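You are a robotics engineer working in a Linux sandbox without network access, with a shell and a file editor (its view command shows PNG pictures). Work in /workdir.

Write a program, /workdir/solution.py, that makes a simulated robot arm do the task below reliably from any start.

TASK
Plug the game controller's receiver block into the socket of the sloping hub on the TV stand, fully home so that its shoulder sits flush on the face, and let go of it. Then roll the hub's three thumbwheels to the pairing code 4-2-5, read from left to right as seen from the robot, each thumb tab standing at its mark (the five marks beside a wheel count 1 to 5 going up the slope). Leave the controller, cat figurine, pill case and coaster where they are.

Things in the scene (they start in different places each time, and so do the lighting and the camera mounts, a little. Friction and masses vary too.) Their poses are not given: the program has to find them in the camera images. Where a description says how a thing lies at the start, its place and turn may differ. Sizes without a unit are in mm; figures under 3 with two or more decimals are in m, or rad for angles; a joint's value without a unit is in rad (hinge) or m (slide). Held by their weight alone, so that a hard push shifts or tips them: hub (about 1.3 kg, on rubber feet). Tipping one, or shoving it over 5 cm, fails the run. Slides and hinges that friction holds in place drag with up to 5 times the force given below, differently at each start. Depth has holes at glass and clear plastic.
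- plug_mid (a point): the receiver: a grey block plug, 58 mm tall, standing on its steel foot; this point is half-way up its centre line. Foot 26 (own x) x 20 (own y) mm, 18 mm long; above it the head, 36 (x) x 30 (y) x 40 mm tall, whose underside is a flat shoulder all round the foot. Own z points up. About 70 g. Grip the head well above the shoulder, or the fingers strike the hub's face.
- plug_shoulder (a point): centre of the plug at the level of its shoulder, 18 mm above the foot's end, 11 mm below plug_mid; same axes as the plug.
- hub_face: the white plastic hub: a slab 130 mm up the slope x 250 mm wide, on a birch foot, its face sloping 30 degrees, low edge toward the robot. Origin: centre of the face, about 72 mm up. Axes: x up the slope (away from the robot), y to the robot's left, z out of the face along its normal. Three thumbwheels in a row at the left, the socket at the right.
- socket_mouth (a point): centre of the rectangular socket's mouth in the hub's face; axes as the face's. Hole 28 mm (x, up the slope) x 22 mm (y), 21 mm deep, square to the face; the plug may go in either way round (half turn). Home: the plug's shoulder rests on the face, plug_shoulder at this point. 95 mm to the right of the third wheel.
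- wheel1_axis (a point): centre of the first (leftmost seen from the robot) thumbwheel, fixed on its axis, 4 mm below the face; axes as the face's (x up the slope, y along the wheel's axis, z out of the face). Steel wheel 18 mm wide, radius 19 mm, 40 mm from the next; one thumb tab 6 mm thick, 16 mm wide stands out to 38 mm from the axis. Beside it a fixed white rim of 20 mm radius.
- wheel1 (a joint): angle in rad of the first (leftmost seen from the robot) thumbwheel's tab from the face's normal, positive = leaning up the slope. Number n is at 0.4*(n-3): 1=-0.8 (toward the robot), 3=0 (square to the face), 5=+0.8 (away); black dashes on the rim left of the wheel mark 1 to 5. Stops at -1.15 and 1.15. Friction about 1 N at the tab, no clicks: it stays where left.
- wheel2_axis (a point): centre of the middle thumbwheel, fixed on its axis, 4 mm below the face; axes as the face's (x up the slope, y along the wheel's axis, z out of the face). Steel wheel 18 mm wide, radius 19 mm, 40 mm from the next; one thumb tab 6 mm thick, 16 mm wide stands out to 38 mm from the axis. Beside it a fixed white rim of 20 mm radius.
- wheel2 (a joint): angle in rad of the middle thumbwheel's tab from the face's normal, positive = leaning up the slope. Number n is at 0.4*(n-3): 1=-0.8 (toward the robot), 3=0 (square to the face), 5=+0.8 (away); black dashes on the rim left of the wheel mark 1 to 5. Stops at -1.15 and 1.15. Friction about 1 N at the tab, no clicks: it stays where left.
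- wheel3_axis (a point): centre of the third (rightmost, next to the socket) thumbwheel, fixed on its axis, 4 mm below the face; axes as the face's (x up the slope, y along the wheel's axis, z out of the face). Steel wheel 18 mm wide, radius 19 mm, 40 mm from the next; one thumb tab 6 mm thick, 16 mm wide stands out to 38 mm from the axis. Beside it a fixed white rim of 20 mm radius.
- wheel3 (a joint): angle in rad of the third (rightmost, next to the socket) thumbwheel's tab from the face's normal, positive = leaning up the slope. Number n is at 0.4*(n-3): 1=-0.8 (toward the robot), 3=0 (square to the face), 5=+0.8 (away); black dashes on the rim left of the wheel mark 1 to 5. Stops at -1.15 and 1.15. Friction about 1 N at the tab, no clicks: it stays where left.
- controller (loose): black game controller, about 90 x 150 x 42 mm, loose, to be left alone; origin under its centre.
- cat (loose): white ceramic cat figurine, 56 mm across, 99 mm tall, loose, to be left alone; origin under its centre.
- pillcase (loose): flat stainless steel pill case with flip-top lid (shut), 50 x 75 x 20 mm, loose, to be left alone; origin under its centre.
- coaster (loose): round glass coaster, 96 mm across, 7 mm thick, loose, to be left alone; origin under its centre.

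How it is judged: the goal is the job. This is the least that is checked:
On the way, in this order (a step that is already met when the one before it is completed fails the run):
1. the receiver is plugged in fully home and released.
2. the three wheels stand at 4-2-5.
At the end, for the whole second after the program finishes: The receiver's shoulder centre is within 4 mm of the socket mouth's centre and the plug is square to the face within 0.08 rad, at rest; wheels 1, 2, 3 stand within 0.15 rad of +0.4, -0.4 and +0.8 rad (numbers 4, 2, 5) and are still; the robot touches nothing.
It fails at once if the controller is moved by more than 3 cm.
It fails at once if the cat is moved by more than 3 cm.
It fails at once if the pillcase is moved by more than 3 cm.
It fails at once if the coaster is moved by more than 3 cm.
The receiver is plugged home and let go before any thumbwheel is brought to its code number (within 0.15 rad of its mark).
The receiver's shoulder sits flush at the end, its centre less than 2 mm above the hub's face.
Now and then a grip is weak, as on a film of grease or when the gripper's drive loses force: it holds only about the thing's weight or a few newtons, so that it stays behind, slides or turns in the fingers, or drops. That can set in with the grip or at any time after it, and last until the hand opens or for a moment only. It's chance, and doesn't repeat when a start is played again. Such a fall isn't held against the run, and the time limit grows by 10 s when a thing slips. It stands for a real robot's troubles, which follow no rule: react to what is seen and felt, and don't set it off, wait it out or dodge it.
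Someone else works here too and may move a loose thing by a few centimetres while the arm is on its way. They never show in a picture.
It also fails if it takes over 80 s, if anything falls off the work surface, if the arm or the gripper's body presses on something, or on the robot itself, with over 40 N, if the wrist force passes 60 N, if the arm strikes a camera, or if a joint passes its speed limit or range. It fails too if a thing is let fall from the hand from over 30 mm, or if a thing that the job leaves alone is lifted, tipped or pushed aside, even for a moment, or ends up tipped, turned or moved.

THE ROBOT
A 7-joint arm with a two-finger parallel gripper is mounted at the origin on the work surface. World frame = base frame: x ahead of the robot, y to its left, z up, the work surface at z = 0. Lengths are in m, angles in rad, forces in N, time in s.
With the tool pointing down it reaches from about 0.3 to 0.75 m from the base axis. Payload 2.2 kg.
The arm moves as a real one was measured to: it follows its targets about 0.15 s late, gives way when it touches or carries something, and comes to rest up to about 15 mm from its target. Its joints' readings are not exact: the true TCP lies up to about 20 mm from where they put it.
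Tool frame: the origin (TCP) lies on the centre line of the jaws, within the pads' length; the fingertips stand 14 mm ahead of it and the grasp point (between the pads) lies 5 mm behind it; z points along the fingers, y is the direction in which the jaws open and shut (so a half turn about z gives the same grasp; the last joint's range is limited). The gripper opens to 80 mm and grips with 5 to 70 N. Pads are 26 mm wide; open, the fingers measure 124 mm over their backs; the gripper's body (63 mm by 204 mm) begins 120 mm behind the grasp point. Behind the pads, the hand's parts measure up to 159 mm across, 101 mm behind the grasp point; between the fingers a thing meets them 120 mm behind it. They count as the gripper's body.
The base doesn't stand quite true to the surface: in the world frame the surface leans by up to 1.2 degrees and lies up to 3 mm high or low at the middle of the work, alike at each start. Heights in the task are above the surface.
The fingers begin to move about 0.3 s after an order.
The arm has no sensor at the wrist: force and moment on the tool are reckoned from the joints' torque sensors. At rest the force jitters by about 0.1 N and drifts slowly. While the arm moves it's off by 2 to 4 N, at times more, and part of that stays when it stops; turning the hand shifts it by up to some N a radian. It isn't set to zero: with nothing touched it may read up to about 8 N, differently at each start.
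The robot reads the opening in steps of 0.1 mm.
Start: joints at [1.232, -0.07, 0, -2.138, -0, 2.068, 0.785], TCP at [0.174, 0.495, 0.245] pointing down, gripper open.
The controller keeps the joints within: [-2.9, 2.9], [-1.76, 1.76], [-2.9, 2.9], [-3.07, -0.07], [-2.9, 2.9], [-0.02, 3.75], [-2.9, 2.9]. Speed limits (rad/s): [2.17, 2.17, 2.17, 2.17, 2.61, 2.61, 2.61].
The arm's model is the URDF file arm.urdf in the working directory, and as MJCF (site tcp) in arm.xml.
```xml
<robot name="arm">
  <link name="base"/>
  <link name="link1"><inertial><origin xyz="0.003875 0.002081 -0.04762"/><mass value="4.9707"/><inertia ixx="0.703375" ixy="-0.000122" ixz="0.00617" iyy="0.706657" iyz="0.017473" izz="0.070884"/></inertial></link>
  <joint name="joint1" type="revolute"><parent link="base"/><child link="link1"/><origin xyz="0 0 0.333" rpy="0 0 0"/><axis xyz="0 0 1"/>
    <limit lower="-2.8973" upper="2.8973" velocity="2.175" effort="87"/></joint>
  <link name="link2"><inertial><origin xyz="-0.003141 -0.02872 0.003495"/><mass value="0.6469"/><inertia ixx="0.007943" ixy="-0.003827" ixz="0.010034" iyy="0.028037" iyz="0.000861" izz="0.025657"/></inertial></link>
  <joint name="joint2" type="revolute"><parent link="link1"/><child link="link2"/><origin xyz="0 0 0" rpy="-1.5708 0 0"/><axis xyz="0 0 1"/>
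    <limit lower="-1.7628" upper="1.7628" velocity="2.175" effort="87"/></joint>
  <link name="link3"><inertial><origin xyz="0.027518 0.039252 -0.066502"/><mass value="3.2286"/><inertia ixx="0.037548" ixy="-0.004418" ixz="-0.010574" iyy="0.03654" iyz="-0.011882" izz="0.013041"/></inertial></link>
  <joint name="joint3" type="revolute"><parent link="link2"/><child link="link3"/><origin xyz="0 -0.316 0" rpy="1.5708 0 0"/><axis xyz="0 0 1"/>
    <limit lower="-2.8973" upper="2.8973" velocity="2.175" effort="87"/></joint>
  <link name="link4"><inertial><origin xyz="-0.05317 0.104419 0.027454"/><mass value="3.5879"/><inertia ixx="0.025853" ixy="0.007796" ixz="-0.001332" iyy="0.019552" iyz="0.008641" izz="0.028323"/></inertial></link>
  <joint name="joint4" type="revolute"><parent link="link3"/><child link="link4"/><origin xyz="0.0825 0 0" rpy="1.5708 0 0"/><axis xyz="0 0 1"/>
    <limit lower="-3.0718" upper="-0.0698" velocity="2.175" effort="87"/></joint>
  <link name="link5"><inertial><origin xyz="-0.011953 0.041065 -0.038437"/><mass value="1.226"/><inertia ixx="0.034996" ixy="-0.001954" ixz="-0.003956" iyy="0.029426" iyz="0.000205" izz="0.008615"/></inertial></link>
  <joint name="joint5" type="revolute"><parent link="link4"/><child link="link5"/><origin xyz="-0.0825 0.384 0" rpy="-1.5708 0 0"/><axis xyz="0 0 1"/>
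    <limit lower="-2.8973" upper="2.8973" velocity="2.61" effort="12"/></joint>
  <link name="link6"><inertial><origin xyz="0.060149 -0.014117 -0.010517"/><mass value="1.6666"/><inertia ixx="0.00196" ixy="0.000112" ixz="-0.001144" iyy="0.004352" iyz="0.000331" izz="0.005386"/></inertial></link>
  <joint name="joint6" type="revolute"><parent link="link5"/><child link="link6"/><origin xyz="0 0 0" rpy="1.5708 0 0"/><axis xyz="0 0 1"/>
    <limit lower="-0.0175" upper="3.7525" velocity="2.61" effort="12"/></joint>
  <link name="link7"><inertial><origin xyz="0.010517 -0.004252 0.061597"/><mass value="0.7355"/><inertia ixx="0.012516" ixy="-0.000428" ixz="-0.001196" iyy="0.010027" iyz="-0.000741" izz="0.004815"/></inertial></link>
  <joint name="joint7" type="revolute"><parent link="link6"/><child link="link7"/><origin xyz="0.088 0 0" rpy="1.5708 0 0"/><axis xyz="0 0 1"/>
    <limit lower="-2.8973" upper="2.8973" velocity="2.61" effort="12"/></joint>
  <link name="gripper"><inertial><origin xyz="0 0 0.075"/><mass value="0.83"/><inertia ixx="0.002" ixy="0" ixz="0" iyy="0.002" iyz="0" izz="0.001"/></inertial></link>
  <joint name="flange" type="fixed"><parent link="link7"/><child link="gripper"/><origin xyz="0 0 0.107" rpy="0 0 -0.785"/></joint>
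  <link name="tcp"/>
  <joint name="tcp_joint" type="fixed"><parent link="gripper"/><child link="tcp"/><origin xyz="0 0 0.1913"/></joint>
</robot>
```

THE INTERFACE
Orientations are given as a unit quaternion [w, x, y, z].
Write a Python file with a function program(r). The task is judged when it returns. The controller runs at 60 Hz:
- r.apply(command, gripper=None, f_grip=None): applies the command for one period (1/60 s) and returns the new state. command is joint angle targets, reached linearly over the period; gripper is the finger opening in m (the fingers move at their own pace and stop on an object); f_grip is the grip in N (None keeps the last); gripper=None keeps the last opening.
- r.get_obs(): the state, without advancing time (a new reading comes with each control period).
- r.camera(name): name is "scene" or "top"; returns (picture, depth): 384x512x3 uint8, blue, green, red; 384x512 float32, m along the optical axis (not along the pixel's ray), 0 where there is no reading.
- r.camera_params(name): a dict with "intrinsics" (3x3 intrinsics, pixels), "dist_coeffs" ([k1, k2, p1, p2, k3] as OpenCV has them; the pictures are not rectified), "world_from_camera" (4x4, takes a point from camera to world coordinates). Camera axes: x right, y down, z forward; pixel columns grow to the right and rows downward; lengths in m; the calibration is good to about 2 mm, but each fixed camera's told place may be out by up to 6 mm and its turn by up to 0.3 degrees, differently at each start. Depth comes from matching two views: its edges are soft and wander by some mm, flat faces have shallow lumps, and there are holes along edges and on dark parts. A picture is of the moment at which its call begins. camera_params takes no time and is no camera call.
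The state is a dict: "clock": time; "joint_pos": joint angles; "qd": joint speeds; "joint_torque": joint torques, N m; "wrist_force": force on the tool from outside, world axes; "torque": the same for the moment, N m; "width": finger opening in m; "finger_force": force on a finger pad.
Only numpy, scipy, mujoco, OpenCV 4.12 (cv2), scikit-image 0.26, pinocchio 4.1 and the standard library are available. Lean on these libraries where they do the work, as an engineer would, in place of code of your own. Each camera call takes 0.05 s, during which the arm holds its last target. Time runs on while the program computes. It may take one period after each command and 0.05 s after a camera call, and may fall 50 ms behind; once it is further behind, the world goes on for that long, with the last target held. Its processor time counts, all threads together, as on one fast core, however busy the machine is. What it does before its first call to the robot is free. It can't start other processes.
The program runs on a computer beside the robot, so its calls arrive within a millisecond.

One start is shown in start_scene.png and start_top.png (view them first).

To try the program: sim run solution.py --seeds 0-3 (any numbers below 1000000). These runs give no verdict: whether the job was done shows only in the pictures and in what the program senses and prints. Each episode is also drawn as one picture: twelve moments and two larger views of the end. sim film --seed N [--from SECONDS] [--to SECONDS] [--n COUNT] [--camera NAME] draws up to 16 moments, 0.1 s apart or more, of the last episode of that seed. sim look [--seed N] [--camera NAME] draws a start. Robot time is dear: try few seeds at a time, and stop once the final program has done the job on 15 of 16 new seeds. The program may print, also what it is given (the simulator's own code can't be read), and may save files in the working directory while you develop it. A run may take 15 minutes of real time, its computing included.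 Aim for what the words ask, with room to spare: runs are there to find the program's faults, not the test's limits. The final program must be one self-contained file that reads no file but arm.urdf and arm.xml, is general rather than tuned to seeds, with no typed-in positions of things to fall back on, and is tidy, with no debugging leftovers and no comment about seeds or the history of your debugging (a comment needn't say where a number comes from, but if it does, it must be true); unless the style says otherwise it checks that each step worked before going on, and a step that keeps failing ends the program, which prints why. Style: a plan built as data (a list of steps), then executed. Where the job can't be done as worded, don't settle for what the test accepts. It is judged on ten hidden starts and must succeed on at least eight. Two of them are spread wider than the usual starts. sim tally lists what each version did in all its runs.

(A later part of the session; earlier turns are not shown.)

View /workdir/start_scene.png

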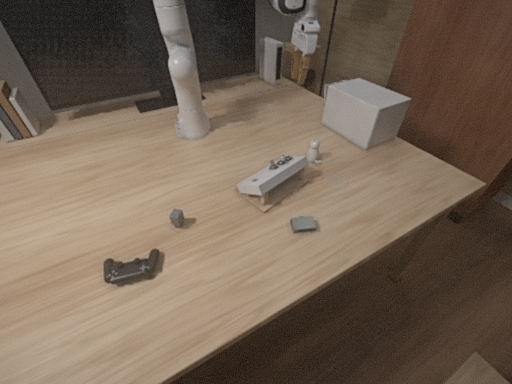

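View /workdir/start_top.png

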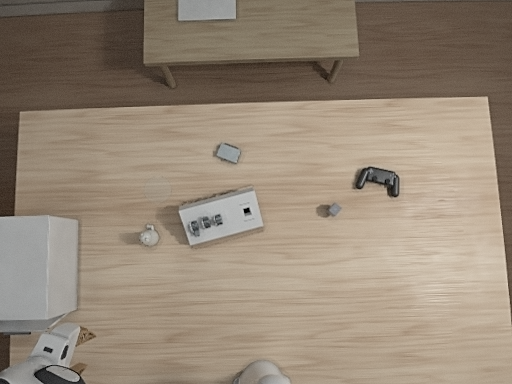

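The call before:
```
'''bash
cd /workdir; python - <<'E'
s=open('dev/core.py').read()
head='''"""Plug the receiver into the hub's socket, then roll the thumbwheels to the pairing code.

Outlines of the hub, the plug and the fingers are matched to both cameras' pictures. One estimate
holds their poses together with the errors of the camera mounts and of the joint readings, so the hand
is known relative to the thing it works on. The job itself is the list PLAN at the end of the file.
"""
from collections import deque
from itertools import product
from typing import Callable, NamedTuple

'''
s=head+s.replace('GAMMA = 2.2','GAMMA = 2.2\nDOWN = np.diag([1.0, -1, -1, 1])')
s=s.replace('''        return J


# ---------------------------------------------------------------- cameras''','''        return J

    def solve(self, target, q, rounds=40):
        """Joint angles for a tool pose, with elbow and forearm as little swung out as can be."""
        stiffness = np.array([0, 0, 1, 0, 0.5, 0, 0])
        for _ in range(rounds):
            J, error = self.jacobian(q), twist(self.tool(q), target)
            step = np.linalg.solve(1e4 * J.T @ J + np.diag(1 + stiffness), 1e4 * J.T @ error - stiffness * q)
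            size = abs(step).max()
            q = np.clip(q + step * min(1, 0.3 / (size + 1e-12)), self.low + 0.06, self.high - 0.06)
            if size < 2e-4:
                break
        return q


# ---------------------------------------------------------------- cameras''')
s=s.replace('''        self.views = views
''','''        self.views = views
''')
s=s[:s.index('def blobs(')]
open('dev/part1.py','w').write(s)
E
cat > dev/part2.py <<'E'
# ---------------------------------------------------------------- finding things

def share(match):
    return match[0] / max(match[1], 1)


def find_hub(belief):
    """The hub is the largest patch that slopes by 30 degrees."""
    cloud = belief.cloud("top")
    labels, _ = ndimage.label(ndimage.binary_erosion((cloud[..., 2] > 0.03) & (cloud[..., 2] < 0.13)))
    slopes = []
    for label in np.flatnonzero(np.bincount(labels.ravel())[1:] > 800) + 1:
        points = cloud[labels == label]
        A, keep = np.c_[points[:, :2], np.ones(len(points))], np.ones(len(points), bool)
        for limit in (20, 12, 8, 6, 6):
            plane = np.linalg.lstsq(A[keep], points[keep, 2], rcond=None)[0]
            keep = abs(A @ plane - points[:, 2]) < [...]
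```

View /workdir/dev/a.png

```text
tabs at -0.61, +0.80, +0.15 1.1324896812438965
[('table', array([ 0.482, -0.338]), np.float64(0.05928900975892045))]
True 0.5834589004516602 [ 0.483 -0.343  0.018] [-0.   -0.    1.54] {'plug': array([39.603, 62.   ])}
(0.03, 0.07, True) 0.17101192474365234 [-0.616  0.412 -0.001 -2.047 -0.002  2.447  1.772] [-0.397 -0.241  0.19  -2.876 -0.194  3.15   1.072]
[array([ 0.113,  0.139, -0.03 , -2.48 , -1.675,  2.943,  2.785]), array([ 0.159,  0.11 , -0.098, -2.476, -1.153,  2.967,  2.249])]
[array([ 0.018,  0.318, -0.005, -2.01 , -0.024,  2.391,  1.108]), array([ 0.063,  0.093, -0.099, -2.482, -1.027,  3.006,  2.039])]
[array([-0.099,  0.048, -0.041, -2.57 , -1.345,  3.068,  2.265]), array([-0.011,  0.103, -0.009, -2.366, -0.083,  2.624,  1.127])]
tabs at -0.45, +0.04, +0.04 0.7935206890106201
[('table', array([ 0.363, -0.265]), np.float64(0.058940462274851446))]
True 0.37885236740112305 [ 0.362 -0.268  0.018] [ 0.    -0.     1.543] {'plug': array([48.814, 63.   ])}
(0.03, 0.07, True) 0.10442805290222168 [-0.637  0.092  0.    -2.553  0.002  2.633  1.746] [ 0.352 -0.061 -0.074 -2.689  0.285  3.146  0.51 ]
[array([ 0.646,  0.21 , -0.218, -2.416, -1.292,  3.106,  2.247]), array([ 0.77 ,  0.203, -0.322, -2.418, -0.899,  3.105,  1.882])]
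[array([ 0.663,  0.201, -0.249, -2.386, -0.456,  3.088,  1.4  ]), array([ 0.738,  0.198, -0.331, -2.427, -0.512,  3.124,  1.46 ])]
[array([ 0.951,  0.177, -0.484, -2.597,  0.176,  3.263,  0.834]), array([ 0.403,  0.222, -0.005, -2.205, -0.023,  2.594,  0.935])]
tabs at -0.70, +0.58, -0.37 0.7286717891693115
[('table', array([ 0.534, -0.19 ]), np.float64(0.05526329895717717))]
True 0.37604570388793945 [ 0.531 -0.188  0.018] [-0.     0.     0.533] {'plug': array([36.154, 62.   ])}
(0.03, 0.07, True) 0.1389482021331787 [-0.342  0.346  0.001 -2.161  0.004  2.497 -0.096] None
[None, array([ 0.187, -0.014,  0.01 , -2.618, -1.275,  2.923,  2.446])]
[array([ 0.147,  0.043, -0.014, -2.467, -0.278,  2.766,  1.41 ]), array([ 0.038, -0.043,  0.038, -2.632, -1.196,  2.978,  2.262])]
[array([-0.021, -0.072,  0.007, -2.722, -1.67 ,  3.032,  2.66 ]), array([ 0.086, -0.048,  0.005, -2.567, -0.111,  2.673,  1.218])]
tabs at -0.37, +0.17, -0.43 1.4895474910736084
[('table', array([ 0.658, -0.3  ]), np.float64(0.032688451768735215)), ('table', array([ 0.538, -0.364]), np.float64(0.05849782687699767))]
True 0.9840304851531982 [ 0.537 -0.37   0.018] [-0.     0.     0.418] {'plug': array([33.736, 63.   ])}
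(0.03, 0.07, True) 0.13020539283752441 [-0.601  0.554 -0.001 -1.804 -0.004  2.352 -0.234] None
[array([ 0.245, -0.14 , -0.029, -2.787, -1.76 ,  3.057,  2.689]), array([ 0.12 , -0.153,  0.078, -2.778, -1.502,  3.082,  2.421])]
[array([-0.356, -0.207,  0.575, -2.863, -0.362,  3.204,  1.339]), array([-0.38 , -0.232,  0.656, -2.93 , -0.19 ,  3.252,  1.227])]
[None, array([ 0.163, -0.171,  0.007, -2.706, -0.039,  2.7  ,  0.938])]
tabs at -0.28, +0.56, +0.09 1.1462788581848145
[('table', array([ 0.617, -0.428]), np.float64(0.02626273123457756))]
Traceback (most recent call last):
  File "/workdir/dev/t5.py", line 12, in <module>
    print(list(plug_spots(b)));t=time.time();print(find_plug(b),time.time()-t,b.plug_in_parent()[:3,3],rotvec(b.plug_in_parent()[:3,:3]),b.fit({'plug':0}))
                                                                                                                                         ~~~~~^^^^^^^^^^^^
  File "/workdir/solution.py", line 429, in fit
    views = [Edges(self, name, body) for body in radii for name in CAMERAS]
             ~~~~~^^^^^^^^^^^^^^^^^^
  File "/workdir/solution.py", line 234, in __init__
    seen_from = belief.in_camera(name, body, belief.x)
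  File "/workdir/solution.py", line 393, in in_camera
    return inv(self.frame(name, x)) @ self.frame(body, x)
                                      ~~~~~~~~~~^^^^^^^^^
  File "/workdir/solution.py", line 381, in frame
    return self.frame(self.plug_on, x) @ self.plug_in_parent(x)
           ~~~~~~~~~~^^^^^^^^^^^^^^^^^
  File "/workdir/solution.py", line 381, in frame
    return self.frame(self.plug_on, x) @ self.plug_in_parent(x)
           ~~~~~~~~~~^^^^^^^^^^^^^^^^^
  File "/workdir/solution.py", line 381, in frame
    return self.frame(self.plug_on, x) @ self.plug_in_parent(x)
           ~~~~~~~~~~^^^^^^^^^^^^^^^^^
RecursionError: maximum recursion depth exceeded
```

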